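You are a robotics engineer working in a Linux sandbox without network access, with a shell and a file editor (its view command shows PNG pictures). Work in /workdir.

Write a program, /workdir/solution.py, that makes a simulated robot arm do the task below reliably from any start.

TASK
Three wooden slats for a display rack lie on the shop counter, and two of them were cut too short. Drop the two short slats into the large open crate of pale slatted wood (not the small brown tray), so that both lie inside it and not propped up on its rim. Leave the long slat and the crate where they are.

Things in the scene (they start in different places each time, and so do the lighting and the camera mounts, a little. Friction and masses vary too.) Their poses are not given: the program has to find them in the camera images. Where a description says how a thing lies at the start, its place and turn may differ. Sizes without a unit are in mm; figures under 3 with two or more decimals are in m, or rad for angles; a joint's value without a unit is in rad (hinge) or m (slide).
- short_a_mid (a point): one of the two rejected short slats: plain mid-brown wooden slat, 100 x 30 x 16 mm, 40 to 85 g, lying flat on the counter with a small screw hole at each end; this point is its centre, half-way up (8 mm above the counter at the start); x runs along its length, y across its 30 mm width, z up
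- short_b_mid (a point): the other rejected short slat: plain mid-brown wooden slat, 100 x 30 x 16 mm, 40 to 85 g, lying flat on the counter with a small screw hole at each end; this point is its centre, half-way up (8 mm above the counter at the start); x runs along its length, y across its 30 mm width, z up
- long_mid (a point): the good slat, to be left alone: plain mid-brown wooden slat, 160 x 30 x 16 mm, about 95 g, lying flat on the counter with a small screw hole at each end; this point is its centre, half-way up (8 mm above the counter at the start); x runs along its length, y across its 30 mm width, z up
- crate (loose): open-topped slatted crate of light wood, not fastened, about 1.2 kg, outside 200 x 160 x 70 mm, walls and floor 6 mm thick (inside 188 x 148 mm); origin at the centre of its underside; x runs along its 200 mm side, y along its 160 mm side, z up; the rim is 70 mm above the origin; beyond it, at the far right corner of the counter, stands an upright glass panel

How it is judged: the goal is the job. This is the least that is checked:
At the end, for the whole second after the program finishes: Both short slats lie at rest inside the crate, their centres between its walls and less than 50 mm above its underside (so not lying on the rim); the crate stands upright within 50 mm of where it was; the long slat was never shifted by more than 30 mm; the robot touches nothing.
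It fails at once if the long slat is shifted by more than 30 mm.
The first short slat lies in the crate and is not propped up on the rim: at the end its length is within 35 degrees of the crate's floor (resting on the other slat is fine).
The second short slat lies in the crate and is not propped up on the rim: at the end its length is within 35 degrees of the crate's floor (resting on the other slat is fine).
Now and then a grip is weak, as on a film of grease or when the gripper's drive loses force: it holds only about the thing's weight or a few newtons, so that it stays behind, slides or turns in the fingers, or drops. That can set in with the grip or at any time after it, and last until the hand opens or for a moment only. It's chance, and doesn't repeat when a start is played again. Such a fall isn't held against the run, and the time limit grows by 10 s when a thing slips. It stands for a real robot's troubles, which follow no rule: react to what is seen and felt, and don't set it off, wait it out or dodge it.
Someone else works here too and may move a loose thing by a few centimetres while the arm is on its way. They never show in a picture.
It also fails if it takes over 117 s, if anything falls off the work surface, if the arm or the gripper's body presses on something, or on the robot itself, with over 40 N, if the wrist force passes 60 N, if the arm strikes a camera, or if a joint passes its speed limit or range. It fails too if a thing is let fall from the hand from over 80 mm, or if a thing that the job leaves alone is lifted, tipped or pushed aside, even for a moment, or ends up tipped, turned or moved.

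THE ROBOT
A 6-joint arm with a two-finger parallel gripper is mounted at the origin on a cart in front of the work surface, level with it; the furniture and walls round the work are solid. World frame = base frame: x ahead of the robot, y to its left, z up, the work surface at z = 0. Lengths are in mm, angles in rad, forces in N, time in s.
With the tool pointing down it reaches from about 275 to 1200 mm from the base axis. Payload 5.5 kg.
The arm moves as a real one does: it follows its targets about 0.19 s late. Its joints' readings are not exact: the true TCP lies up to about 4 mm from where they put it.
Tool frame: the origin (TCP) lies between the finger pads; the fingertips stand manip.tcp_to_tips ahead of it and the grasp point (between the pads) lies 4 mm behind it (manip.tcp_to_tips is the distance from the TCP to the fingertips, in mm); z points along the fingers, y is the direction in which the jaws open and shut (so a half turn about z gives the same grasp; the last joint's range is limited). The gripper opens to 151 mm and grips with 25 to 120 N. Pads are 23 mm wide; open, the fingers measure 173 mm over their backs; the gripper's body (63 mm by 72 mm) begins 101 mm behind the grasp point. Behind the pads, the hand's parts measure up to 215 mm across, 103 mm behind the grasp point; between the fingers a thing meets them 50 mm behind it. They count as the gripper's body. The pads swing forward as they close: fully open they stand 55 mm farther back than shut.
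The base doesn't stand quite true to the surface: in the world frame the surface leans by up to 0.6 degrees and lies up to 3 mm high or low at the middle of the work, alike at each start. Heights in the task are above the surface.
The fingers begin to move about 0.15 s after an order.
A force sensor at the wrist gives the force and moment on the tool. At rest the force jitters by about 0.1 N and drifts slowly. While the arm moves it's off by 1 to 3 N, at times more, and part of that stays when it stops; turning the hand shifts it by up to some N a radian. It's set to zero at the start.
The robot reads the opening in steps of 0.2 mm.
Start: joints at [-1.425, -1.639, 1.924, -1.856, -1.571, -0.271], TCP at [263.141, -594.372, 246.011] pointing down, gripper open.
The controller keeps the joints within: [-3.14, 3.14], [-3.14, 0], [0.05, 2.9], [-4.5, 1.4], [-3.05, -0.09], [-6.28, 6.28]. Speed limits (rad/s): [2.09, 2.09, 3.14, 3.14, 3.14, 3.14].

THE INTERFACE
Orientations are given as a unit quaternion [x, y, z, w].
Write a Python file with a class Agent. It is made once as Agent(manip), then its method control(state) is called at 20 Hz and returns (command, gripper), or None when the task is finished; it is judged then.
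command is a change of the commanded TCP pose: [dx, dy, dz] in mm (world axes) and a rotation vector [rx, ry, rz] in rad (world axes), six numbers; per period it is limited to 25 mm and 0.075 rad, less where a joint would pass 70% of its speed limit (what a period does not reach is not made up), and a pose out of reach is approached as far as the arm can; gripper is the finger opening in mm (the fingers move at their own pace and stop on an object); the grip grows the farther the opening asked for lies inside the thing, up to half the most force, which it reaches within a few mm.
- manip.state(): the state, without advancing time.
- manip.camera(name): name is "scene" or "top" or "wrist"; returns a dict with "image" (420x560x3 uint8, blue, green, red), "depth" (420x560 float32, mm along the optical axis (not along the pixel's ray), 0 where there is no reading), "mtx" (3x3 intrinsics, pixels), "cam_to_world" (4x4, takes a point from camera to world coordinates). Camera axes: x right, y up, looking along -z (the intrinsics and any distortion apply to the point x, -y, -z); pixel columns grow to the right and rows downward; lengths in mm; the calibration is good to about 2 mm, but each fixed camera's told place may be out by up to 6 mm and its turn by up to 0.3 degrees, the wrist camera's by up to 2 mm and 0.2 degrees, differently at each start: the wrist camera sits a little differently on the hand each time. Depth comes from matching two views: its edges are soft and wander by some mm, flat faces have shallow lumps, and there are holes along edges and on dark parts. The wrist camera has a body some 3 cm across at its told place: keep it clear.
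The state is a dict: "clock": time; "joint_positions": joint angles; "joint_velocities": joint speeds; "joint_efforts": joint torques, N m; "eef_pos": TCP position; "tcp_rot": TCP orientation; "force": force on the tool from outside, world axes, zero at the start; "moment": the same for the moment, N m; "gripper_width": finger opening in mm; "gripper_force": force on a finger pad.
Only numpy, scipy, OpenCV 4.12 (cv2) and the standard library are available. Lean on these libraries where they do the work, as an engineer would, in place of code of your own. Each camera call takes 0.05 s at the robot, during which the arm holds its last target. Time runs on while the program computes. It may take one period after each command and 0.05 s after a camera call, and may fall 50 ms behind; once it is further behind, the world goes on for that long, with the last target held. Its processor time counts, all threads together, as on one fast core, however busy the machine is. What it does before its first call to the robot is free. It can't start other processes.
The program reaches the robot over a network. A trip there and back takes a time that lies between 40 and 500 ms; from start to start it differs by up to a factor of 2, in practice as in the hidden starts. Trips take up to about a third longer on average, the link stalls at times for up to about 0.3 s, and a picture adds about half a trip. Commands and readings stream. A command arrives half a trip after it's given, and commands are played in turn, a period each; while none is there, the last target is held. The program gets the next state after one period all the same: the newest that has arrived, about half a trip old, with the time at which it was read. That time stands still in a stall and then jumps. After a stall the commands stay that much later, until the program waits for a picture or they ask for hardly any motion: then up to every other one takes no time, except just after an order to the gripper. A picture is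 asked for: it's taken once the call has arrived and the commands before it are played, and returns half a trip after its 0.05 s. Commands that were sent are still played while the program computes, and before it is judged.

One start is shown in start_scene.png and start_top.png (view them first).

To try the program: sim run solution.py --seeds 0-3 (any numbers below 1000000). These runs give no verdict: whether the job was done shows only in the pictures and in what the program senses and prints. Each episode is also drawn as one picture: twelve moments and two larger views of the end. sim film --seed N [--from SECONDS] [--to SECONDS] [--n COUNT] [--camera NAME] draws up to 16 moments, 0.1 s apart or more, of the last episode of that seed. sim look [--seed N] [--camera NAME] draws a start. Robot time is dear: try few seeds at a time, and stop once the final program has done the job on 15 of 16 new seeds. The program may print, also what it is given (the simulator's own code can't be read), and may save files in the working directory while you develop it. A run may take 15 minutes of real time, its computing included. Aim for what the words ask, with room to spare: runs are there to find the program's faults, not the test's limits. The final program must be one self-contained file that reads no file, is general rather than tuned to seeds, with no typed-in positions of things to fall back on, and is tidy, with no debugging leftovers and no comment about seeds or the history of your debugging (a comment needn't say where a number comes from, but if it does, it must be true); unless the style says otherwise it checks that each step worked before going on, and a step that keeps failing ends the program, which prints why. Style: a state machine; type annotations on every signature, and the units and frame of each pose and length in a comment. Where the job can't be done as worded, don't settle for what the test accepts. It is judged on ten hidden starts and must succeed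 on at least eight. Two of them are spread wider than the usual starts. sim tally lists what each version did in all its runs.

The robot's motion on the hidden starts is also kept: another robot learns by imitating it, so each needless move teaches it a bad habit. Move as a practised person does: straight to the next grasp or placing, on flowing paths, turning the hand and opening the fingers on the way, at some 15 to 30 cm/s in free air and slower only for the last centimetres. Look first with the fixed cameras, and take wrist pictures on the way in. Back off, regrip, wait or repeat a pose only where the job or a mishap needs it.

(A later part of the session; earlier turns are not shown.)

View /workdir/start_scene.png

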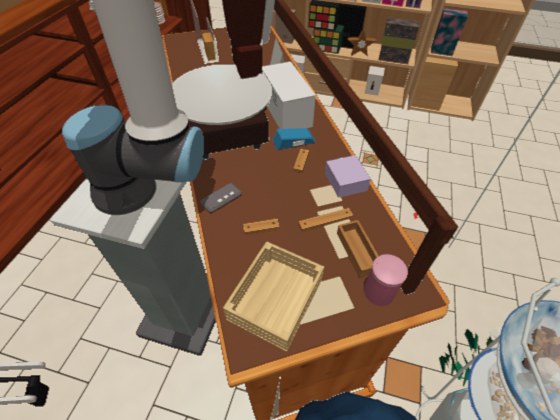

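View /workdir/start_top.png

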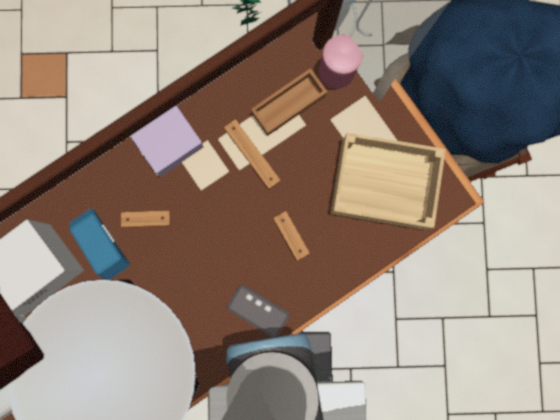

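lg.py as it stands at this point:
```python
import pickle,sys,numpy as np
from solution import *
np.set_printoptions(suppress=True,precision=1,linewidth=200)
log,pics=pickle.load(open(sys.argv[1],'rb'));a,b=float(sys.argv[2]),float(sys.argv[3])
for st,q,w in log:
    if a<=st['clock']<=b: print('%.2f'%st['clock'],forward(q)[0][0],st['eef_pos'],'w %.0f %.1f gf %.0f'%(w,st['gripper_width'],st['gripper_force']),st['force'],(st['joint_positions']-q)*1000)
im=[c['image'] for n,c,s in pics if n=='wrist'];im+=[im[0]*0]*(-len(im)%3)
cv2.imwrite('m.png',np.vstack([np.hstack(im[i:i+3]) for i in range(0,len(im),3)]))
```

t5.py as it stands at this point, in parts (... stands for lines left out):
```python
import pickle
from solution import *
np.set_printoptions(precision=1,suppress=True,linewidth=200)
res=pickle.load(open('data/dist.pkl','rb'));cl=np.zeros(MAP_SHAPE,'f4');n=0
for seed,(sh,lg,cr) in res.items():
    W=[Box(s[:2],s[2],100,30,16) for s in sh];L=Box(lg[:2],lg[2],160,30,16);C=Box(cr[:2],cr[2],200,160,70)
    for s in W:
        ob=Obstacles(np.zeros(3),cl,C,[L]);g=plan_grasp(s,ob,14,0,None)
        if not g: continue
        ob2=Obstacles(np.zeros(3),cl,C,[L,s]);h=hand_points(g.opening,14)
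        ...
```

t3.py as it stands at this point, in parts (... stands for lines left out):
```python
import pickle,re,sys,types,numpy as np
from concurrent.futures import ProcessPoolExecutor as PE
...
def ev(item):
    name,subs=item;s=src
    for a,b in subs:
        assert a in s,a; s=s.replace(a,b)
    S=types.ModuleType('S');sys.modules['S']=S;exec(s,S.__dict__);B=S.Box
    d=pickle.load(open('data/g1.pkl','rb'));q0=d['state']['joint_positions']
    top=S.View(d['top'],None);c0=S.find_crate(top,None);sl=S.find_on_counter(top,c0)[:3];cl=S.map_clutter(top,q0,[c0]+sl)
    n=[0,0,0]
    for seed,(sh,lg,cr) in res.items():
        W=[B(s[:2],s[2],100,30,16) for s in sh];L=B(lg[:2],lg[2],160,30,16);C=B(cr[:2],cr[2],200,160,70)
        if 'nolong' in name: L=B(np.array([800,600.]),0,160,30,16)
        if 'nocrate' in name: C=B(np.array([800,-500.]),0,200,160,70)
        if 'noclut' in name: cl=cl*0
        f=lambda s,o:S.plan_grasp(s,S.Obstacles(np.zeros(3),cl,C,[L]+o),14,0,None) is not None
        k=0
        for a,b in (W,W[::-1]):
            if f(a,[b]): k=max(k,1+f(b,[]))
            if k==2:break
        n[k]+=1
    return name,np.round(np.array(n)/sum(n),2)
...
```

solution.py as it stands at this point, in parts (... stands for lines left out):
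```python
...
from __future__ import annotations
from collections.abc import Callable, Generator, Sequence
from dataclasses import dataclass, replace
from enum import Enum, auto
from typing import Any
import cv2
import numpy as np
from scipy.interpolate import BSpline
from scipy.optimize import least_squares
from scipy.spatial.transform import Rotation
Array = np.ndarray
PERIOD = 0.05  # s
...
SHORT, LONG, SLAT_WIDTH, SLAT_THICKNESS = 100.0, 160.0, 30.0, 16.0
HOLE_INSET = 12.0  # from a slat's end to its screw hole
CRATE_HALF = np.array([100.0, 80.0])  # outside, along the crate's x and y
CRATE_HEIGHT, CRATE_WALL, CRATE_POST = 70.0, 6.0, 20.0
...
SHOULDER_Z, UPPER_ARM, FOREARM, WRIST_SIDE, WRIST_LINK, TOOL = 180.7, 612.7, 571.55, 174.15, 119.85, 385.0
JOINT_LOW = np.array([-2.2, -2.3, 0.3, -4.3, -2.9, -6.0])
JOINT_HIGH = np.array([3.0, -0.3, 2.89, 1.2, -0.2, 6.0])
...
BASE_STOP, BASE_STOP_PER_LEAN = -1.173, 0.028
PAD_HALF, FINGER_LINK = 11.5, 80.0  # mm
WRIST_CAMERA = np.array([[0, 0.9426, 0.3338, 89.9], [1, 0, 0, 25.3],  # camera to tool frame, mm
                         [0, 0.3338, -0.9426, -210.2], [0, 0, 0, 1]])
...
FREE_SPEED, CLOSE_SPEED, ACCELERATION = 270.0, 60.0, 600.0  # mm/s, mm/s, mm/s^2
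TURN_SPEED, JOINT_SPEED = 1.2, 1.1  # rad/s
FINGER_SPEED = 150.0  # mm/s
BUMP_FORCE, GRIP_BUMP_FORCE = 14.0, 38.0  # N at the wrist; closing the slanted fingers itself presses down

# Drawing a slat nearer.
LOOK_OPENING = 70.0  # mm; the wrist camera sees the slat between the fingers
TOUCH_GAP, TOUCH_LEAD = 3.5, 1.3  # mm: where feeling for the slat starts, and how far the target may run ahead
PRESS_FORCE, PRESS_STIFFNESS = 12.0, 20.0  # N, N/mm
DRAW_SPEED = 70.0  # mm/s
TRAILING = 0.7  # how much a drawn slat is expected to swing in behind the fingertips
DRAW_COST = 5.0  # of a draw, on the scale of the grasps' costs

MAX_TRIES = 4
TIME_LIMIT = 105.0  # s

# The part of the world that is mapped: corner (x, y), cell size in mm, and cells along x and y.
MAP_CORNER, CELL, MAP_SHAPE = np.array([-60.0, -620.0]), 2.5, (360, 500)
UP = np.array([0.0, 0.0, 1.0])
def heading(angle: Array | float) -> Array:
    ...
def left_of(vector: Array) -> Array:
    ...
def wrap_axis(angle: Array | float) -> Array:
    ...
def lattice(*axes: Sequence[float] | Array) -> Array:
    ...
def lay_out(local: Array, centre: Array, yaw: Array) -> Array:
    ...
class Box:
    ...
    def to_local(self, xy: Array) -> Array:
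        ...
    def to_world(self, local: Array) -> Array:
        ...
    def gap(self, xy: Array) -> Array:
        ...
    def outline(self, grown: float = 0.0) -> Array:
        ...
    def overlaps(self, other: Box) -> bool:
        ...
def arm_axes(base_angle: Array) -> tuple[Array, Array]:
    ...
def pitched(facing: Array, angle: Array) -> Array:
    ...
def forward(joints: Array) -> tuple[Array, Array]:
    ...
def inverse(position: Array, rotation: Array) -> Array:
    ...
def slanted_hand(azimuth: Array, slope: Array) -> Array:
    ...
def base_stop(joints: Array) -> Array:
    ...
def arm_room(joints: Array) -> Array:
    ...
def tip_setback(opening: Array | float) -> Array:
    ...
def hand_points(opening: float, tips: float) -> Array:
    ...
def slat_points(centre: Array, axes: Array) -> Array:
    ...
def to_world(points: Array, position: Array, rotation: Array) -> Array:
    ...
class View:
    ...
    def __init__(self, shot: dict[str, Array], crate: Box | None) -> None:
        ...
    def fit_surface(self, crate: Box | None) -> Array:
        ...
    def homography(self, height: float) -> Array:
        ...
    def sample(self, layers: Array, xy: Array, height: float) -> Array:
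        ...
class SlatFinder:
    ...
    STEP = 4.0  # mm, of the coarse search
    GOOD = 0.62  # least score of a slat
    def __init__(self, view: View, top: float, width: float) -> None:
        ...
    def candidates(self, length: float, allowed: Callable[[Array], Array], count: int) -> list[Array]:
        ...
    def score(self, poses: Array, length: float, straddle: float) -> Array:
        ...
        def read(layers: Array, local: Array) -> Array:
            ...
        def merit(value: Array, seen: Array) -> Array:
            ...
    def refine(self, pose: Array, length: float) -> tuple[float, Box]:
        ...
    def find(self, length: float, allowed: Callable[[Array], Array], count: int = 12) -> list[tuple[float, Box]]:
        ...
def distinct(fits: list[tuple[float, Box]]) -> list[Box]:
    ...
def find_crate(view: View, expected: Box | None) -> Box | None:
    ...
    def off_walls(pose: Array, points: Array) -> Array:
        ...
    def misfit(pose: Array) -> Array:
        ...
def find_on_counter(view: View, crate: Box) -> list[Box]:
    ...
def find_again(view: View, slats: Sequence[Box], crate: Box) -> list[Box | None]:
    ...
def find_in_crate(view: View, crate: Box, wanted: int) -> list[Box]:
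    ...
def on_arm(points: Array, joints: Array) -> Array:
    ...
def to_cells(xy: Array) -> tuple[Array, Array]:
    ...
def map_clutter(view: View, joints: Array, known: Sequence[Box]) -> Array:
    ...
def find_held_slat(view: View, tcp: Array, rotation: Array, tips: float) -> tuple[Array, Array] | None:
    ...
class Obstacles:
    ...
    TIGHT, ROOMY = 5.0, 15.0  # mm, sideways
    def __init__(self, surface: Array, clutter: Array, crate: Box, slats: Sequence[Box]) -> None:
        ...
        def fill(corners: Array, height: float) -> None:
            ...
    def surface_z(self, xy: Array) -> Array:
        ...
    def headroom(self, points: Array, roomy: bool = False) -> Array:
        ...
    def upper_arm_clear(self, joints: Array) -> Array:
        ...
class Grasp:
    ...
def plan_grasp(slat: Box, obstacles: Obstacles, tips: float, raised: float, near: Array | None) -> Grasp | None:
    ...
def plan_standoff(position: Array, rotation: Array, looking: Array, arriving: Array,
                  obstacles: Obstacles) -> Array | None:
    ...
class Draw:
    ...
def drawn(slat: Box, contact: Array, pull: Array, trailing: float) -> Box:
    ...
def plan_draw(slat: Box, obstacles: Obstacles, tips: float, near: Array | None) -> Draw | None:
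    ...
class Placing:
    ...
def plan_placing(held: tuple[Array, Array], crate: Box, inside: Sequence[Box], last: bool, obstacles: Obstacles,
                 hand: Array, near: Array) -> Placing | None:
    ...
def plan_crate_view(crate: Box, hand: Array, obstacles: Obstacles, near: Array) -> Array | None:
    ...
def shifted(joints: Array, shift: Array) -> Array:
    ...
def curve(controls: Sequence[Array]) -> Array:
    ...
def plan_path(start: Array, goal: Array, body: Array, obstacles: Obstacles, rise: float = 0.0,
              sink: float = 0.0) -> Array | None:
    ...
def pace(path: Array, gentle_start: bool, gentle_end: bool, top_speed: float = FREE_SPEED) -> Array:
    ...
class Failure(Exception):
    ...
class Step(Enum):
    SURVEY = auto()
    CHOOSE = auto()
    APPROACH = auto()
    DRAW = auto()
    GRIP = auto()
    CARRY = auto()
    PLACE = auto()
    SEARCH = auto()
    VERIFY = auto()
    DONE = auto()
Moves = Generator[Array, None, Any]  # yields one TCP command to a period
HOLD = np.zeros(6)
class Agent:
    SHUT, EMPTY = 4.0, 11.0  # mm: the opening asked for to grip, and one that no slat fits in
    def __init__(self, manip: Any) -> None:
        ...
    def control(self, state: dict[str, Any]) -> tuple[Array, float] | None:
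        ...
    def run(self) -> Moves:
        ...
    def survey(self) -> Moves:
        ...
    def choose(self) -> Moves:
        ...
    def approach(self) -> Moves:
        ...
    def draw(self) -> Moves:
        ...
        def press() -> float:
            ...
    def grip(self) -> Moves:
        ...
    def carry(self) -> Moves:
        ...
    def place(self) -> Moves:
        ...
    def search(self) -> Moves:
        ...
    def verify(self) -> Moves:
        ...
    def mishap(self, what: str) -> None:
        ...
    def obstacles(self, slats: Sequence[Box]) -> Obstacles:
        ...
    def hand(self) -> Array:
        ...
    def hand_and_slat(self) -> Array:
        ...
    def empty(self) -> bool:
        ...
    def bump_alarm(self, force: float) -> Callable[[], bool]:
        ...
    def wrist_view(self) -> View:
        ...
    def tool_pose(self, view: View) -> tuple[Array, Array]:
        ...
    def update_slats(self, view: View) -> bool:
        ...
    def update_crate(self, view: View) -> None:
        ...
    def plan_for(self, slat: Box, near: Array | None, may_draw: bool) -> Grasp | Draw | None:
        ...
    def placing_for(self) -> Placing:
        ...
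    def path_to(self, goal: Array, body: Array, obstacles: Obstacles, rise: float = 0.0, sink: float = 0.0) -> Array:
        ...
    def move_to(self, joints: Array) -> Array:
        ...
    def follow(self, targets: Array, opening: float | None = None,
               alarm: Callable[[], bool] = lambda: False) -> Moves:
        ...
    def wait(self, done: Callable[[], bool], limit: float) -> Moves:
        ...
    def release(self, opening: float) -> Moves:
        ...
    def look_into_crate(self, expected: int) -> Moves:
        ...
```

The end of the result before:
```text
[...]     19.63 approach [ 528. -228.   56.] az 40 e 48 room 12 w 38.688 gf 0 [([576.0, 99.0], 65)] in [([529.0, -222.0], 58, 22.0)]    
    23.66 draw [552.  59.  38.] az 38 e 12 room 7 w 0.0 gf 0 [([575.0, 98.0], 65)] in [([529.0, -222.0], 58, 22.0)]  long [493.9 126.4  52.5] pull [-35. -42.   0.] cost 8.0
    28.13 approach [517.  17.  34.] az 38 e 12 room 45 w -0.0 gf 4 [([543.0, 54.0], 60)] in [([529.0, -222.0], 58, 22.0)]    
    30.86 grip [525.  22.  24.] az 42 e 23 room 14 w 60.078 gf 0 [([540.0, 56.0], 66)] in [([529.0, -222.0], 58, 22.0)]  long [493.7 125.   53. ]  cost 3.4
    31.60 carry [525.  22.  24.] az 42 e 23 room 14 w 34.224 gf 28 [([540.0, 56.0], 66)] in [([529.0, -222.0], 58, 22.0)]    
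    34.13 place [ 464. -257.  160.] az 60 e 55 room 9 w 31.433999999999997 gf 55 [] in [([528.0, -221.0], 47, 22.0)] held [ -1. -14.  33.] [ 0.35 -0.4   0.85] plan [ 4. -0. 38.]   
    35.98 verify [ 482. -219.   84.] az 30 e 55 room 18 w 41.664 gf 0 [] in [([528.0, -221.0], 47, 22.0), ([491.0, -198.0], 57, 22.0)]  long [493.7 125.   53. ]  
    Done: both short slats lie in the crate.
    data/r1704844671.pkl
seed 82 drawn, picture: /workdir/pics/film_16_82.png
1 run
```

```bash
cd /workdir; python3 lg.py data/r1673544908.pkl 14.6 18.9 | cut -c1-110 | awk 'NR%2'; echo;  python3 lg.py data/r1704844671.pkl 7 12.4 | cut -c1-110| awk 'NR%2'
```

View /workdir/m.png

```text
14.63 [506.9 130.7  36.6] [482.  101.6  72.7] w 0 14.3 gf 0 [-3.9 -2.1 -2. ] [-146.8 -236.7  -28.5  333.  -139
14.71 [506.9 130.8  36.1] [488.2 107.2  66.4] w 0 2.4 gf 0 [-3.1 -2.7 -2.8] [-113.6 -200.5  -23.4  276.5 -107.
14.82 [506.9 130.8  36.1] [496.  115.8  57.6] w 0 0.0 gf 0 [-3.  -1.6 -3. ] [ -69.3 -142.   -15.6  190.3  -65.
14.93 [506.9 130.8  36.1] [501.6 123.1  49.9] w 0 0.0 gf 0 [-2.8 -1.7 -2.6] [-35.7 -88.1  -8.8 114.7 -34.  -22
15.01 [506.9 130.8  36.1] [503.7 126.2  46.2] w 0 -0.0 gf 0 [-2.7 -1.7 -2.9] [-22.3 -61.9  -5.8  79.5 -21.3 -1
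15.12 [506.9 130.8  36.1] [505.5 129.1  41.5] w 0 0.0 gf 0 [-2.7 -1.4 -2.3] [-10.4 -30.5  -2.4  39.2 -10.   -7
15.22 [506.9 130.8  36.1] [506.2 130.3  38.6] w 0 -0.0 gf 0 [-2.8 -2.  -2.7] [ -5.8 -11.6  -0.7  16.2  -5.5  -
15.32 [506.9 130.8  35.8] [506.5 130.9  37.1] w 0 -0.0 gf 0 [-2.8 -1.9 -2.4] [-3.8 -3.9  0.2  6.8 -3.6 -3.3]
15.44 [506.9 130.8  35.1] [506.6 131.1  36.4] w 0 0.0 gf 0 [-2.6 -1.8 -2.5] [-3.  -3.5  0.4  5.8 -2.8 -2.8]
15.53 [506.9 130.8  34.9] [506.6 131.1  36.2] w 0 0.0 gf 0 [-2.6 -1.9 -2.5] [-2.8 -3.5  0.4  5.5 -2.6 -2.6]
15.64 [506.9 130.8  34.8] [506.7 131.1  36.1] w 0 -0.0 gf 0 [-2.7 -1.9 -2.6] [-2.7 -3.4  0.4  5.3 -2.4 -2.6]
15.71 [506.9 130.8  34.8] [506.7 131.1  36.1] w 0 -0.0 gf 0 [-2.6 -1.9 -2.5] [-2.7 -3.4  0.4  5.3 -2.4 -2.6]
15.82 [506.9 130.8  34.7] [506.7 131.1  36. ] w 0 0.0 gf 0 [-2.7 -2.  -2.6] [-2.6 -3.4  0.5  5.3 -2.4 -2.5]
15.93 [506.9 130.8  34.4] [506.7 131.1  35.7] w 0 0.0 gf 0 [-2.6 -2.1 -2.5] [-2.6 -3.5  0.5  5.2 -2.4 -2.5]
16.03 [506.9 130.8  34. ] [506.7 131.1  35.3] w 0 0.0 gf 0 [-2.7 -2.1 -2.5] [-2.6 -3.4  0.5  5.3 -2.4 -2.5]
16.12 [506.9 130.8  33.8] [506.7 131.1  35.1] w 0 0.0 gf 0 [-2.8 -2.2 -2.5] [-2.6 -3.4  0.5  5.3 -2.4 -2.5]
16.24 [506.9 130.8  33.6] [506.7 131.1  34.9] w 0 0.0 gf 0 [-2.9 -2.2 -2.5] [-2.6 -3.4  0.5  5.3 -2.4 -2.5]
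16.33 [506.9 130.8  33.5] [506.7 131.1  34.8] w 0 0.0 gf 0 [-2.9 -2.2 -2.4] [-2.6 -3.4  0.5  5.2 -2.4 -2.5]
16.44 [506.9 130.8  33.4] [506.7 131.1  34.7] w 0 0.0 gf 0 [-2.8 -2.1 -2.3] [-2.6 -3.4  0.5  5.2 -2.4 -2.5]
16.52 [506.9 130.8  33.2] [506.7 131.1  34.5] w 0 0.0 gf 0 [-2.7 -2.1 -2.4] [-2.6 -3.4  0.5  5.2 -2.4 -2.5]
16.63 [506.9 130.8  32.9] [506.7 131.1  34.2] w 0 0.0 gf 0 [-2.8 -2.2 -2.5] [-2.6 -3.4  0.5  5.2 -2.4 -2.5]
16.73 [506.9 130.8  32.7] [506.7 131.1  34. ] w 0 -0.0 gf 0 [-2.6 -2.2 -2.4] [-2.6 -3.4  0.5  5.2 -2.4 -2.5]
16.84 [506.9 130.8  32.4] [506.7 131.1  33.7] w 0 -0.0 gf 0 [-2.7 -2.2 -2.2] [-2.6 -3.4  0.5  5.2 -2.4 -2.5]
16.94 [506.9 130.8  32.3] [506.7 131.1  33.6] w 0 0.0 gf 0 [-2.6 -2.1 -2.5] [-2.6 -3.4  0.5  5.2 -2.4 -2.5]
17.04 [506.9 130.8  32.2] [506.7 131.1  33.5] w 0 0.0 gf 0 [-2.7 -2.3 -2.3] [-2.6 -3.4  0.5  5.2 -2.4 -2.5]
17.14 [506.9 130.8  32. ] [506.7 131.1  33.3] w 0 0.0 gf 1 [-3.1 -2.3 -0.3] [-2.6 -3.4  0.5  5.2 -2.3 -2.5]
17.23 [506.7 130.1  32.9] [506.7 131.1  33.1] w 0 0.0 gf 3 [-4.3 -3.   4.3] [-0.6  3.2  1.5 -4.  -0.3 -0.6]
17.33 [504.9 125.2  32.9] [506.8 131.1  32.9] w 0 0.0 gf 7 [-5.5 -3.7 10.7] [ 14.8   6.9   6.4 -25.1  14.   13
17.43 [502.6 119.   32.9] [506.8 131.1  32.8] w 0 0.0 gf 10 [-6.8 -4.4 17. ] [ 34.   10.4  12.5 -49.5  31.8  3
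17.53 [500.3 112.7  33. ] [506.9 131.1  32.7] w 0 0.0 gf 12 [-7.9 -5.3 22.2] [ 52.6  13.1  18.7 -71.5  49.2  4
17.63 [498.  106.5  33.1] [506.9 131.1  32.6] w 0 0.0 gf 15 [-9.3 -5.9 26.8] [ 70.6  15.   24.9 -91.6  66.   6
17.73 [495.8 100.2  33.2] [507.  131.   32.5] w 0 0.0 gf 16 [-8.5 -5.2 28.7] [  87.8   16.3   31.1 -109.7   82
17.81 [493.5  94.   33.3] [506.7 130.7  32.7] w 0 0.0 gf 10 [ 0.7  1.7 16.8] [ 103.2   14.8   37.  -122.6   96
17.93 [491.2  87.8  33.3] [505.1 127.4  32.9] w 0 -0.0 gf 7 [-1.1  1.3 11.1] [ 108.2   10.7   39.9 -121.2  100
18.04 [489.   81.6  33.4] [503.2 121.9  33. ] w 0 -0.0 gf 6 [-1.4  1.2 10.1] [ 107.     7.1   40.8 -114.    99
18.14 [488.1  79.1  33.4] [501.1 116.   33. ] w 0 -0.0 gf 6 [-1.3  0.3  9.1] [ 95.9   4.7  37.8 -99.2  89.6  6
18.24 [487.9  78.8  33.6] [498.9 109.9  33.1] w 60 -0.0 gf 5 [-1.5  0.3  8.4] [ 78.7   6.2  31.9 -81.2  74.2  
18.33 [486.7  76.8  35.6] [496.9 104.2  33.2] w 60 -0.0 gf 5 [-1.2  0.1  7.2] [ 66.6  28.   27.2 -76.6  66.3  
18.42 [484.   73.   39.5] [495.   99.   33.3] w 60 -0.0 gf 4 [-1.9  0.1  6.5] [ 60.4  73.1  24.  -86.8  67.2  
18.48 [479.8  67.8  45.2] [493.5  94.9  33.3] w 60 -0.0 gf 4 [-1.8  0.4  6.3] [  61.3  141.4   22.8 -112.8   7
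18.62 [473.8  61.8  52.5] [490.6  86.9  33.4] w 60 -0.0 gf 4 [-2.  -0.3  6.2] [  56.6  233.    18.6 -142.6   8
18.74 [466.5  56.3  60. ] [488.9  82.1  33.5] w 60 -0.0 gf 4 [-1.7 -0.4  5.2] [  62.5  334.2   18.1 -186.2  10
18.81 [460.4  52.9  65.5] [488.3  80.7  33.7] w 60 -0.0 gf 2 [-2.5 -0.8  0.8] [  73.2  411.7   20.3 -225.3  12

7.01 [434.2 -73.6  43.6] [417.5 -21.7  92.9] w 0 19.0 gf 0 [5.  4.5 2.3] [  43.3 -112.8  -60.2  264.7  -47.2 -
7.11 [434.2 -73.6  42.9] [421.4 -32.7  85.3] w 0 3.0 gf 0 [5.3 4.3 2. ] [ 34.  -99.2 -52.2 224.1 -37.6 -94.2]
7.19 [434.2 -73.6  42.9] [424.9 -43.4  77.4] w 0 0.0 gf 0 [5.1 3.  0.9] [ 24.8 -82.1 -42.6 179.  -28.2 -70.3]
7.30 [434.2 -73.6  42.9] [428.2 -54.   69.2] w 0 0.0 gf 0 [5.2 3.  2.5] [ 15.6 -63.6 -32.6 132.5 -18.9 -46.9]
7.41 [434.2 -73.6  42.9] [430.7 -61.9  61.9] w 0 0.0 gf 0 [4.5 3.3 2.4] [  8.7 -46.5 -23.5  92.3 -11.7 -28.9]
7.51 [434.2 -73.6  42.9] [432.2 -67.2  55.8] w 0 0.0 gf 0 [5.1 3.3 2.5] [  4.  -31.6 -15.8  60.2  -6.9 -16.7]
7.62 [434.2 -73.6  42.9] [433.3 -70.7  49.8] w 0 0.0 gf 0 [4.9 2.6 1.9] [  0.8 -16.6  -8.4  31.2  -3.6  -8.2]
7.69 [434.2 -73.6  42.9] [433.6 -72.   46.7] w 0 0.0 gf 0 [5.2 2.9 1.8] [-0.5 -8.6 -4.4 16.9 -2.3 -5.1]
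7.78 [434.2 -73.6  42.9] [433.8 -72.7  44.5] w 0 0.0 gf 0 [5.2 3.2 2.2] [-1.2 -3.  -1.7  7.3 -1.6 -3.2]
7.92 [434.2 -73.6  42.1] [434.  -73.1  43.3] w 0 0.0 gf 0 [4.8 3.3 2.4] [-1.5 -2.1 -1.2  4.9 -1.1 -2.1]
7.98 [434.2 -73.6  41.8] [434.  -73.2  43.1] w 0 0.0 gf 0 [4.8 3.3 2.3] [-1.6 -2.4 -1.3  5.  -1.1 -2. ]
8.06 [434.2 -73.6  41.7] [434.  -73.2  43. ] w 0 -0.0 gf 0 [4.9 3.4 2.3] [-1.6 -2.5 -1.2  4.9 -1.  -1.9]
8.17 [434.2 -73.6  41.6] [434.  -73.2  42.9] w 0 -0.0 gf 0 [4.8 3.4 2.3] [-1.7 -2.4 -1.2  4.8 -1.  -1.8]
8.32 [434.2 -73.6  41.6] [434.  -73.2  42.9] w 0 0.0 gf 0 [4.9 3.4 2.4] [-1.7 -2.4 -1.2  4.8 -1.  -1.8]
8.41 [434.2 -73.6  41.4] [434.  -73.3  42.7] w 0 -0.0 gf 0 [5.  3.4 2.1] [-1.7 -2.4 -1.2  4.8 -1.  -1.8]
8.49 [434.2 -73.6  41.1] [434.  -73.3  42.4] w 0 0.0 gf 0 [5.1 3.1 2.4] [-1.7 -2.4 -1.3  4.8 -1.  -1.8]
8.58 [434.2 -73.6  40.8] [434.  -73.3  42.1] w 0 0.0 gf 0 [5.  3.1 2.2] [-1.7 -2.4 -1.2  4.8 -1.  -1.8]
8.66 [434.2 -73.6  40.6] [434.  -73.2  41.9] w 0 0.0 gf 0 [4.8 3.1 2.2] [-1.7 -2.5 -1.2  4.8 -1.  -1.8]
8.82 [434.2 -73.6  40.4] [434.  -73.3  41.7] w 0 -0.0 gf 0 [5.  3.  2.2] [-1.7 -2.5 -1.2  4.8 -1.  -1.8]
8.91 [434.2 -73.6  40.3] [434.  -73.3  41.6] w 0 0.0 gf 0 [5.  3.  2.3] [-1.7 -2.5 -1.2  4.8 -1.  -1.8]
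9.02 [434.2 -73.6  40.1] [434.  -73.3  41.4] w 0 0.0 gf 0 [5.1 3.1 2.3] [-1.7 -2.5 -1.2  4.8 -1.  -1.8]
9.10 [434.2 -73.6  39.9] [434.  -73.3  41.2] w 0 -0.0 gf 0 [5.  3.  2.2] [-1.7 -2.5 -1.2  4.8 -1.  -1.8]
9.21 [434.2 -73.6  39.6] [434.  -73.3  40.9] w 0 -0.0 gf 0 [5.1 3.2 2.2] [-1.7 -2.5 -1.2  4.8 -1.  -1.8]
9.32 [434.2 -73.6  39.4] [434.  -73.3  40.7] w 0 0.0 gf 0 [4.9 3.1 2.4] [-1.7 -2.5 -1.2  4.8 -1.  -1.8]
9.37 [434.2 -73.6  39.3] [434.  -73.3  40.6] w 0 -0.0 gf 0 [5.1 3.1 2.3] [-1.7 -2.5 -1.2  4.8 -1.  -1.8]
9.50 [434.2 -73.6  39. ] [434.  -73.3  40.3] w 0 0.0 gf 0 [4.9 3.2 2.2] [-1.7 -2.5 -1.2  4.8 -1.  -1.8]
9.62 [434.2 -73.6  38.8] [434.  -73.3  40.1] w 0 0.0 gf 0 [4.9 3.2 2.3] [-1.7 -2.5 -1.2  4.8 -1.  -1.8]
9.72 [434.2 -73.6  38.6] [434.  -73.3  39.9] w 0 0.0 gf 0 [4.9 3.2 2.2] [-1.7 -2.5 -1.2  4.8 -1.  -1.8]
9.81 [434.2 -73.6  38.4] [434.  -73.3  39.7] w 0 0.0 gf 0 [5.1 3.1 2.2] [-1.7 -2.5 -1.2  4.8 -1.  -1.8]
9.92 [434.2 -73.6  38.1] [434.  -73.3  39.4] w 0 0.0 gf 0 [5.  3.3 2.3] [-1.7 -2.5 -1.2  4.8 -1.  -1.8]
10.02 [434.2 -73.6  37.9] [434.  -73.3  39.2] w 0 0.0 gf 0 [5.  3.2 2.3] [-1.7 -2.5 -1.2  4.8 -1.  -1.8]
10.11 [434.2 -73.6  37.7] [434.  -73.3  39. ] w 0 0.0 gf 0 [5.  3.2 2.2] [-1.7 -2.5 -1.2  4.8 -1.  -1.8]
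10.21 [434.2 -73.6  37.5] [434.  -73.3  38.8] w 0 -0.0 gf 0 [5.1 3.2 2.3] [-1.7 -2.5 -1.2  4.9 -1.  -1.8]
10.32 [434.2 -73.6  37.3] [434.  -73.3  38.6] w 0 0.0 gf 0 [5.1 3.2 2.5] [-1.7 -2.5 -1.2  4.9 -1.  -1.8]
10.41 [434.2 -73.6  37.1] [434.  -73.3  38.4] w 0 0.0 gf 0 [5.  3.3 2.5] [-1.7 -2.5 -1.2  4.9 -1.  -1.8]
10.48 [434.2 -73.6  37. ] [434.  -73.3  38.3] w 0 -0.0 gf 0 [5.1 3.4 2.4] [-1.7 -2.5 -1.2  4.9 -1.  -1.8]
10.56 [434.2 -73.6  36.8] [434.  -73.3  38.1] w 0 0.0 gf 0 [5.  3.4 2.4] [-1.7 -2.5 -1.2  4.9 -1.  -1.8]
10.71 [434.2 -73.6  36.5] [434.  -73.3  37.8] w 0 0.0 gf 0 [5.1 3.3 2.3] [-1.7 -2.5 -1.2  4.9 -1.  -1.8]
10.82 [434.2 -73.6  36.3] [434.  -73.3  37.6] w 0 0.0 gf 0 [5.  3.3 2.6] [-1.7 -2.5 -1.2  4.9 -1.  -1.8]
10.91 [434.2 -73.6  36.1] [434.  -73.3  37.4] w 0 -0.0 gf 1 [4.9 3.2 3.6] [-1.7 -2.5 -1.2  4.8 -0.9 -1.8]
10.98 [434.2 -73.6  36. ] [434.  -73.3  37.3] w 0 -0.0 gf 1 [4.6 3.4 4.6] [-1.7 -2.4 -1.2  4.8 -0.9 -1.8]
11.10 [433.6 -74.   36.9] [434.1 -73.3  37.2] w 0 0.0 gf 3 [3.5 3.8 8.2] [ 0.4  0.9  0.  -1.2  0.5  0.4]
11.18 [429.1 -76.6  36.9] [434.1 -73.4  37.1] w 0 0.0 gf 5 [ 2.8  4.2 12.7] [ 16.3   4.1   1.4 -16.2  10.1  17
11.31 [423.4 -79.9  36.9] [434.2 -73.4  36.9] w 0 0.0 gf 8 [ 0.9  5.3 19. ] [ 36.6   7.8   3.2 -34.7  22.7  37
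11.42 [417.6 -83.2  36.9] [434.3 -73.5  36.8] w 0 0.0 gf 11 [-0.3  5.9 24. ] [ 56.6  10.9   5.1 -52.2  35.4  5
11.52 [411.9 -86.5  37. ] [434.4 -73.5  36.8] w 0 0.0 gf 13 [-0.9  6.5 27.6] [ 76.6  13.4   7.1 -68.6  48.   7
11.61 [406.2 -89.8  37.1] [434.3 -73.5  36.8] w 0 0.0 gf 11 [ 2.7  8.1 24.2] [ 95.5  14.8   9.  -82.7  60.2  9
11.71 [403.9 -91.1  37.1] [433.  -74.1  37. ] w 0 0.0 gf 6 [ 7.5  6.  14.5] [ 98.8  13.6   9.6 -83.4  62.6  98
11.79 [403.6 -91.5  37.5] [430.1 -75.8  37. ] w 60 0.0 gf 5 [ 7.1  5.8 12.9] [ 87.7  10.5  10.8 -75.3  57.8  8
12.02 [401.3 -94.1  40.6] [418.7 -82.4  37.1] w 60 0.0 gf 5 [ 6.5  4.7 11.1] [ 37.2  -4.   24.3 -49.5  44.2  5
12.12 [396.9 -99.6  46.8] [413.2 -85.6  37.2] w 60 0.0 gf 4 [ 6.3  4.9 10.4] [ -2.9 -23.5  56.7 -51.5  54.2  5
12.22 [ 391.  -108.4   56.3] [408.2 -88.5  37.2] w 60 0.0 gf 4 [5.8 4.4 9.4] [-51.8 -51.2 106.2 -64.   76.2  6
12.32 [ 385.8 -117.7   65.9] [405.6 -89.9  37.2] w 60 0.0 gf 3 [5.9 4.6 9.2] [-92.1 -78.  156.5 -83.1 103.5  7
```

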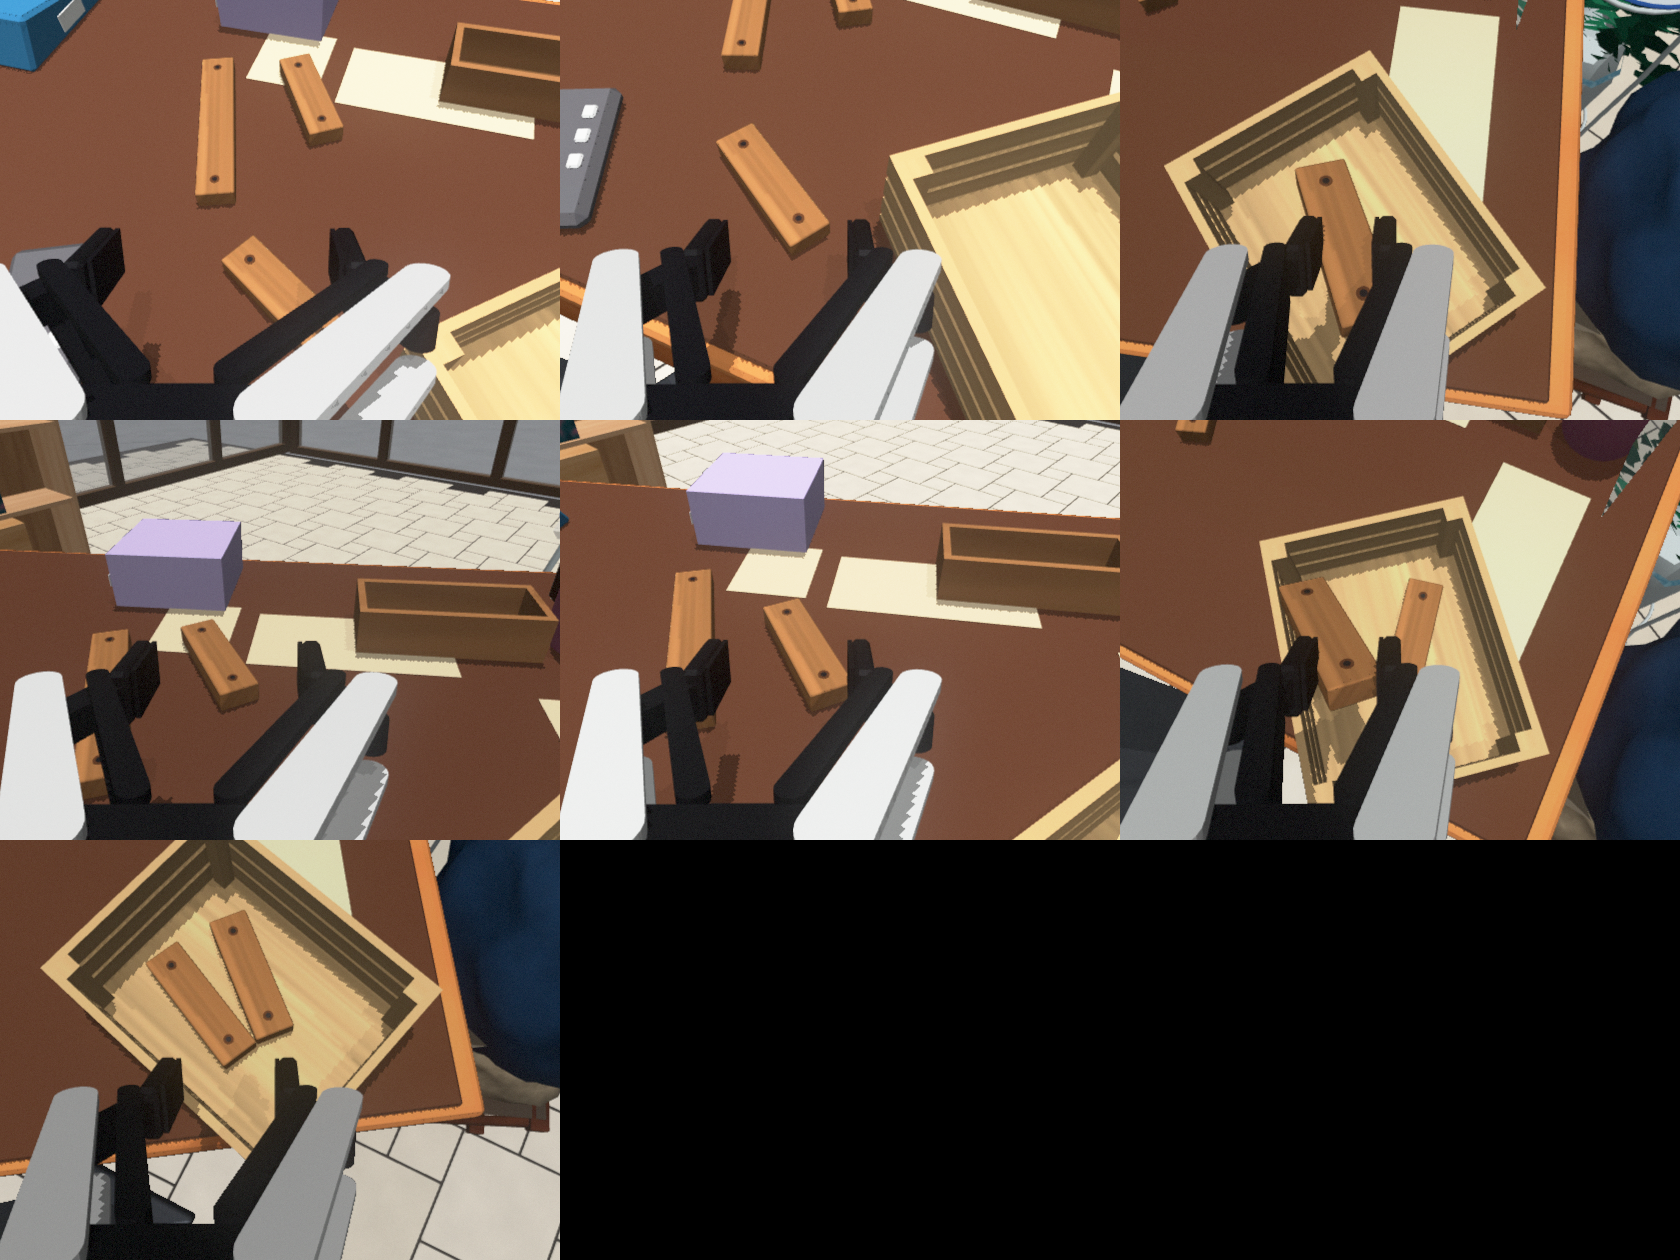

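```bash
cd /workdir; cat > t6.py <<'E'
import pickle,sys,collections
from solution import *
from concurrent.futures import ProcessPoolExecutor as PE
res=pickle.load(open('data/dist.pkl','rb'))
d=pickle.load(open('data/g1.pkl','rb'));q0=d['state']['joint_positions']
top=View(d['top'],None);c0=find_crate(top,None);sl=find_on_counter(top,c0)[:3];cl=map_clutter(top,q0,[c0]+sl)
def full(w):
    h=hand_points(w,14);return np.vstack([h,h*[-1,1,1]])
def touch(s,ob,w,roll,ins=6,slack=0):
    hand=full(w)
    az,e,x,y=lattice(np.radians(np.arange(-20,80,1.)),np.radians(np.arange(4,30,1.)),[-50+ins],[-15+ins,15-ins]).T
    xy=s.to_world(np.c_[x,y]);Rr=Rotation.from_euler('z',np.radians(roll)).as_matrix();R=slanted_hand(az,e)@Rr
    tip=np.array([-11.5,0 if w==0 and roll==0 else np.sign(roll)*(w/2+11),14-float(tip_setback(w))])
    p=np.c_[xy,np.full(len(x),16)]-R@tip
    room=arm_room(inverse(p,R));k=np.flatnonzero(room>-slack)
    if not len(k): return 'kin%d'%room.max()
    H=ob.headroom(to_world(hand,p[k],R[k]));m=H.min(1)
    return 'ok' if (m>3).any() else 'obst%d@%d'%(m.max(),hand[H[m.argmax()].argmin(),2])
def ev(seed):
    sh,lg,cr=res[seed]
    W=[Box(s[:2],s[2],100,30,16) for s in sh];L=Box(lg[:2],lg[2],160,30,16);C=Box(cr[:2],cr[2],200,160,70)
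    ob=Obstacles(np.zeros(3),cl,C,[L]);o=[]
    for s in W:
        if plan_grasp(s,ob,14,0,None) or plan_draw(s,ob,14,None): continue
        o.append([touch(s,ob,*a) for a in [(0,0),(0,0,3,3),(0,90),(0,-90),(50,20),(50,-20),(90,20),(50,90)]])
    return seed,o
if __name__=='__main__':
  print(slanted_hand(np.zeros(1),np.zeros(1))[0].round(1))
  with PE(4) as p:
    R=[r for r in p.map(ev,res) if r[1]]
  for r in R: print(r)
  print(len(R),[sum(all(o[i]=='ok' for o in r[1]) for r in R) for i in range(8)],sum(all('ok' in o for o in r[1]) for r in R))
E
sed -i 's/^TRAILING = 0.7/TRAILING = 0.1/' solution.py; export OMP_NUM_THREADS=1 OPENBLAS_NUM_THREADS=1; python3 t6.py
```

```text
[[ 0.  0.  1.]
 [ 0. -1.  0.]
 [ 1.  0.  0.]]
(12, [['ok', 'ok', 'ok', 'ok', 'ok', 'obst-10@-137', 'ok', 'ok']])
(13, [['kin-18', 'kin-17', 'kin-19', 'kin-19', 'kin-20', 'kin-23', 'kin-28', 'kin-22'], ['ok', 'ok', 'ok', 'ok', 'ok', 'obst-10@-36', 'ok', 'ok']])
(14, [['kin-11', 'kin-8', 'kin-12', 'kin-11', 'kin-14', 'kin-16', 'kin-21', 'kin-17'], ['obst-42@-153', 'obst-37@-137', 'obst-50@-137', 'ok', 'ok', 'kin-4', 'kin-3', 'kin-4']])
(17, [['obst0@-201', 'ok', 'obst0@-46', 'obst-9@-169', 'ok', 'ok', 'kin-1', 'obst-1@-50']])
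(23, [['kin-40', 'kin-37', 'kin-40', 'kin-40', 'kin-45', 'kin-43', 'kin-53', 'kin-45']])
(29, [['obst-36@-57', 'obst-33@-57', 'obst-48@-57', 'obst-43@-68', 'obst-39@-71', 'obst-35@-105', 'obst-37@-88', 'obst-51@-60']])
(33, [['obst2@-105', 'ok', 'obst-10@-46', 'obst0@-105', 'obst-5@-50', 'ok', 'obst-7@-60', 'obst-13@-50']])
(45, [['obst-27@-57', 'obst-27@-57', 'obst-38@-57', 'obst-2@-105', 'obst-24@-60', 'obst-11@-36', 'obst-9@-79', 'obst-39@-60']])
(46, [['obst-43@-105', 'obst-34@-105', 'obst-48@-105', 'obst0@-46', 'ok', 'obst-36@-121', 'ok', 'obst-33@-105']])
(47, [['kin-28', 'kin-25', 'kin-29', 'kin-29', 'kin-31', 'kin-37', 'kin-41', 'kin-36']])
(50, [['obst2@-105', 'ok', 'obst-13@-105', 'ok', 'ok', 'obst-7@-137', 'ok', 'obst-9@-137']])
(58, [['obst-32@-46', 'obst-32@-46', 'obst-40@-32', 'obst-38@-57', 'obst-32@-60', 'obst-20@-71', 'obst-35@-60', 'obst-40@-36']])
(62, [['obst-18@-185', 'obst-3@-169', 'obst-21@-185', 'obst-24@-270', 'kin0', 'obst-17@-185', 'kin-5', 'kin0'], ['kin-11', 'kin-8', 'kin-12', 'kin-9', 'kin-11', 'kin-15', 'kin-20', 'kin-18']])
(66, [['obst-18@-79', 'obst-21@-79', 'obst-33@-68', 'obst-22@-90', 'obst-19@-92', 'obst-16@-105', 'ok', 'obst-27@-82']])
(70, [['obst-8@-121', 'obst-14@-105', 'obst-21@-105', 'obst-1@-46', 'ok', 'obst-3@-105', 'ok', 'obst-1@-121']])
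(75, [['kin-1', 'obst2@-105', 'kin-2', 'obst-9@-105', 'kin-1', 'kin-9', 'kin-8', 'kin-9']])
(78, [['kin-10', 'kin-8', 'kin-10', 'kin-11', 'kin-13', 'kin-14', 'kin-17', 'kin-13'], ['obst-54@13', 'obst-54@13', 'obst-54@13', 'obst-54@13', 'obst-51@9', 'obst-54@9', 'obst-54@0', 'obst-54@9']])
(80, [['obst-5@-105', 'ok', 'obst-5@-57', 'ok', 'ok', 'obst-7@-50', 'ok', 'obst1@-71']])
(85, [['ok', 'ok', 'obst0@-46', 'obst0@-46', 'ok', 'kin0', 'kin-3', 'obst-1@-50']])
(86, [['ok', 'ok', 'obst-1@-46', 'ok', 'obst-5@-50', 'obst-17@-28', 'obst-5@-60', 'obst0@-50']])
(88, [['ok', 'ok', 'obst-5@-46', 'ok', 'obst-2@-50', 'ok', 'obst-132@-18', 'obst-9@-50']])
(93, [['kin-17', 'kin-12', 'kin-16', 'kin-15', 'kin-18', 'kin-21', 'kin-25', 'kin-21']])
(95, [['kin-38', 'kin-33', 'kin-39', 'kin-37', 'kin-43', 'kin-47', 'kin-53', 'kin-48']])
(96, [['obst-37@-46', 'obst-36@-24', 'obst-49@-46', 'obst-49@-46', 'obst-41@-36', 'obst-46@-50', 'obst-43@-46', 'obst-54@-50']])
(97, [['kin-11', 'kin-8', 'kin-12', 'kin-9', 'kin-11', 'kin-13', 'kin-19', 'kin-17']])
(98, [['ok', 'ok', 'ok', 'ok', 'ok', 'ok', 'ok', 'ok']])
(101, [['kin-16', 'kin-12', 'kin-13', 'kin-14', 'kin-17', 'kin-17', 'kin-24', 'kin-19']])
(102, [['obst-38@-79', 'obst-10@-79', 'obst-15@-105', 'obst-5@-46', 'ok', 'obst-34@-105', 'ok', 'obst-8@-71']])
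(104, [['kin-54', 'kin-50', 'kin-55', 'kin-54', 'kin-59', 'kin-62', 'kin-72', 'kin-64']])
(108, [['obst-32@-46', 'obst-32@-46', 'obst-44@-46', 'obst-1@-68', 'obst-32@-60', 'obst-13@-36', 'obst-32@-69', 'obst-44@-50']])
(113, [['obst-12@-185', 'obst-7@-105', 'kin-1', 'kin0', 'kin-3', 'kin-6', 'kin-8', 'kin-6']])
(115, [['obst0@-105', 'ok', 'obst-12@-46', 'obst-5@-79', 'obst-6@-50', 'obst-2@-105', 'obst-9@-60', 'obst-14@-50']])
(123, [['obst-16@-79', 'obst-16@-79', 'obst-33@-68', 'ok', 'ok', 'obst-10@-50', 'ok', 'obst-20@-82']])
(125, [['kin-8', 'kin-4', 'kin-11', 'kin-6', 'kin-10', 'kin-20', 'kin-19', 'kin-19']])
(126, [['obst-2@-46', 'obst0@-46', 'obst-15@-46', 'obst1@-46', 'ok', 'kin-1', 'kin-3', 'obst-17@-50']])
(129, [['obst-35@-46', 'obst-33@-32', 'obst-42@-32', 'obst-47@-46', 'obst-43@-50', 'obst-37@-50', 'obst-45@-60', 'obst-46@-36']])
(131, [['kin-27', 'kin-24', 'kin-29', 'kin-27', 'kin-32', 'kin-34', 'kin-39', 'kin-35']])
(135, [['kin-22', 'kin-19', 'kin-21', 'kin-20', 'kin-23', 'kin-24', 'kin-31', 'kin-27']])
(136, [['obst-21@-68', 'obst-21@-68', 'obst-38@-57', 'ok', 'ok', 'obst-11@-50', 'ok', 'obst-33@-71']])
(138, [['ok', 'ok', 'ok', 'ok', 'ok', 'obst-5@-153', 'ok', 'ok']])
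(139, [['obst-32@-46', 'obst-17@-46', 'obst-40@-32', 'ok', 'obst-14@-50', 'obst-14@-28', 'obst-17@-60', 'obst-43@-36']])
(140, [['kin-16', 'kin-13', 'kin-15', 'kin-14', 'kin-17', 'kin-19', 'kin-25', 'kin-20']])
(144, [['ok', 'ok', 'obst-15@-46', 'ok', 'ok', 'obst-4@-121', 'ok', 'obst0@-137']])
(146, [['obst-33@-46', 'obst-32@-46', 'obst-45@-46', 'obst-38@-57', 'obst-42@-50', 'obst-24@-71', 'obst-44@-60', 'obst-49@-50']])
(152, [['kin-26', 'kin-20', 'kin-25', 'kin-24', 'kin-28', 'kin-32', 'kin-37', 'kin-32']])
(157, [['ok', 'ok', 'obst0@-46', 'ok', 'ok', 'ok', 'ok', 'obst-3@-50']])
(158, [['obst-24@-105', 'obst-19@-79', 'obst-35@-79', 'obst-31@-90', 'obst-26@-92', 'obst-24@-105', 'obst-1@-107', 'obst-34@-82']])
(163, [['kin-34', 'kin-32', 'kin-34', 'kin-33', 'kin-35', 'kin-40', 'kin-43', 'kin-39'], ['ok', 'ok', 'ok', 'ok', 'ok', 'obst-16@-50', 'ok', 'ok']])
(167, [['obst-33@-32', 'obst-33@-32', 'obst-40@-32', 'obst-40@-32', 'obst-35@-50', 'obst-29@0', 'obst-36@-46', 'obst-40@-36']])
(168, [['kin-52', 'kin-50', 'kin-51', 'kin-52', 'kin-56', 'kin-53', 'kin-61', 'kin-55']])
(170, [['kin-16', 'kin-12', 'kin-18', 'kin-17', 'kin-20', 'kin-20', 'kin-24', 'kin-20']])
51 [8, 13, 3, 12, 15, 5, 13, 3] 21
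```

```bash
cd /workdir; cat > t7.py <<'E'
from t6 import *
ims=[]
for seed in map(int,sys.argv[1:]):
    sh,lg,cr=res[seed]
    W=[Box(s[:2],s[2],100,30,16) for s in sh];L=Box(lg[:2],lg[2],160,30,16);C=Box(cr[:2],cr[2],200,160,70)
    ob=Obstacles(np.zeros(3),cl,C,[L]);im=np.clip(255-cl*4,100,255).astype('uint8');im=cv2.cvtColor(cv2.resize(im,None,fx=2.5,fy=2.5),cv2.COLOR_GRAY2BGR)
    px=lambda p:(p-MAP_CORNER)[...,::-1].astype(int)
    for b in (L,C): cv2.polylines(im,[px(b.outline())],True,(0,0,0),2)
    for s in W:
        ok=plan_grasp(s,ob,14,0,None) or plan_draw(s,ob,14,None)
        cv2.polylines(im,[px(s.outline())],True,(0,160,0) if ok else (0,0,255),2)
        if not ok:
            for v in lattice(np.arange(-150,31,20),np.arange(-150,91,20)):
                g=plan_grasp(replace(s,centre=s.centre+v),ob,14,0,None)
                if g: cv2.circle(im,px(s.centre+v).tolist(),3,(255,0,0),-1)
    im=np.ascontiguousarray(im[260:780,380:980][::-1,::-1]);cv2.putText(im,str(seed),(5,20),0,.7,0,2);ims.append(im)
cv2.imwrite('m.png',np.vstack([np.hstack(ims[i:i+3]) for i in range(0,len(ims),3)]))
E
export OMP_NUM_THREADS=1 OPENBLAS_NUM_THREADS=1; python3 t7.py 12 85 86 88 98 138 144 157 13
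```

View /workdir/m.png

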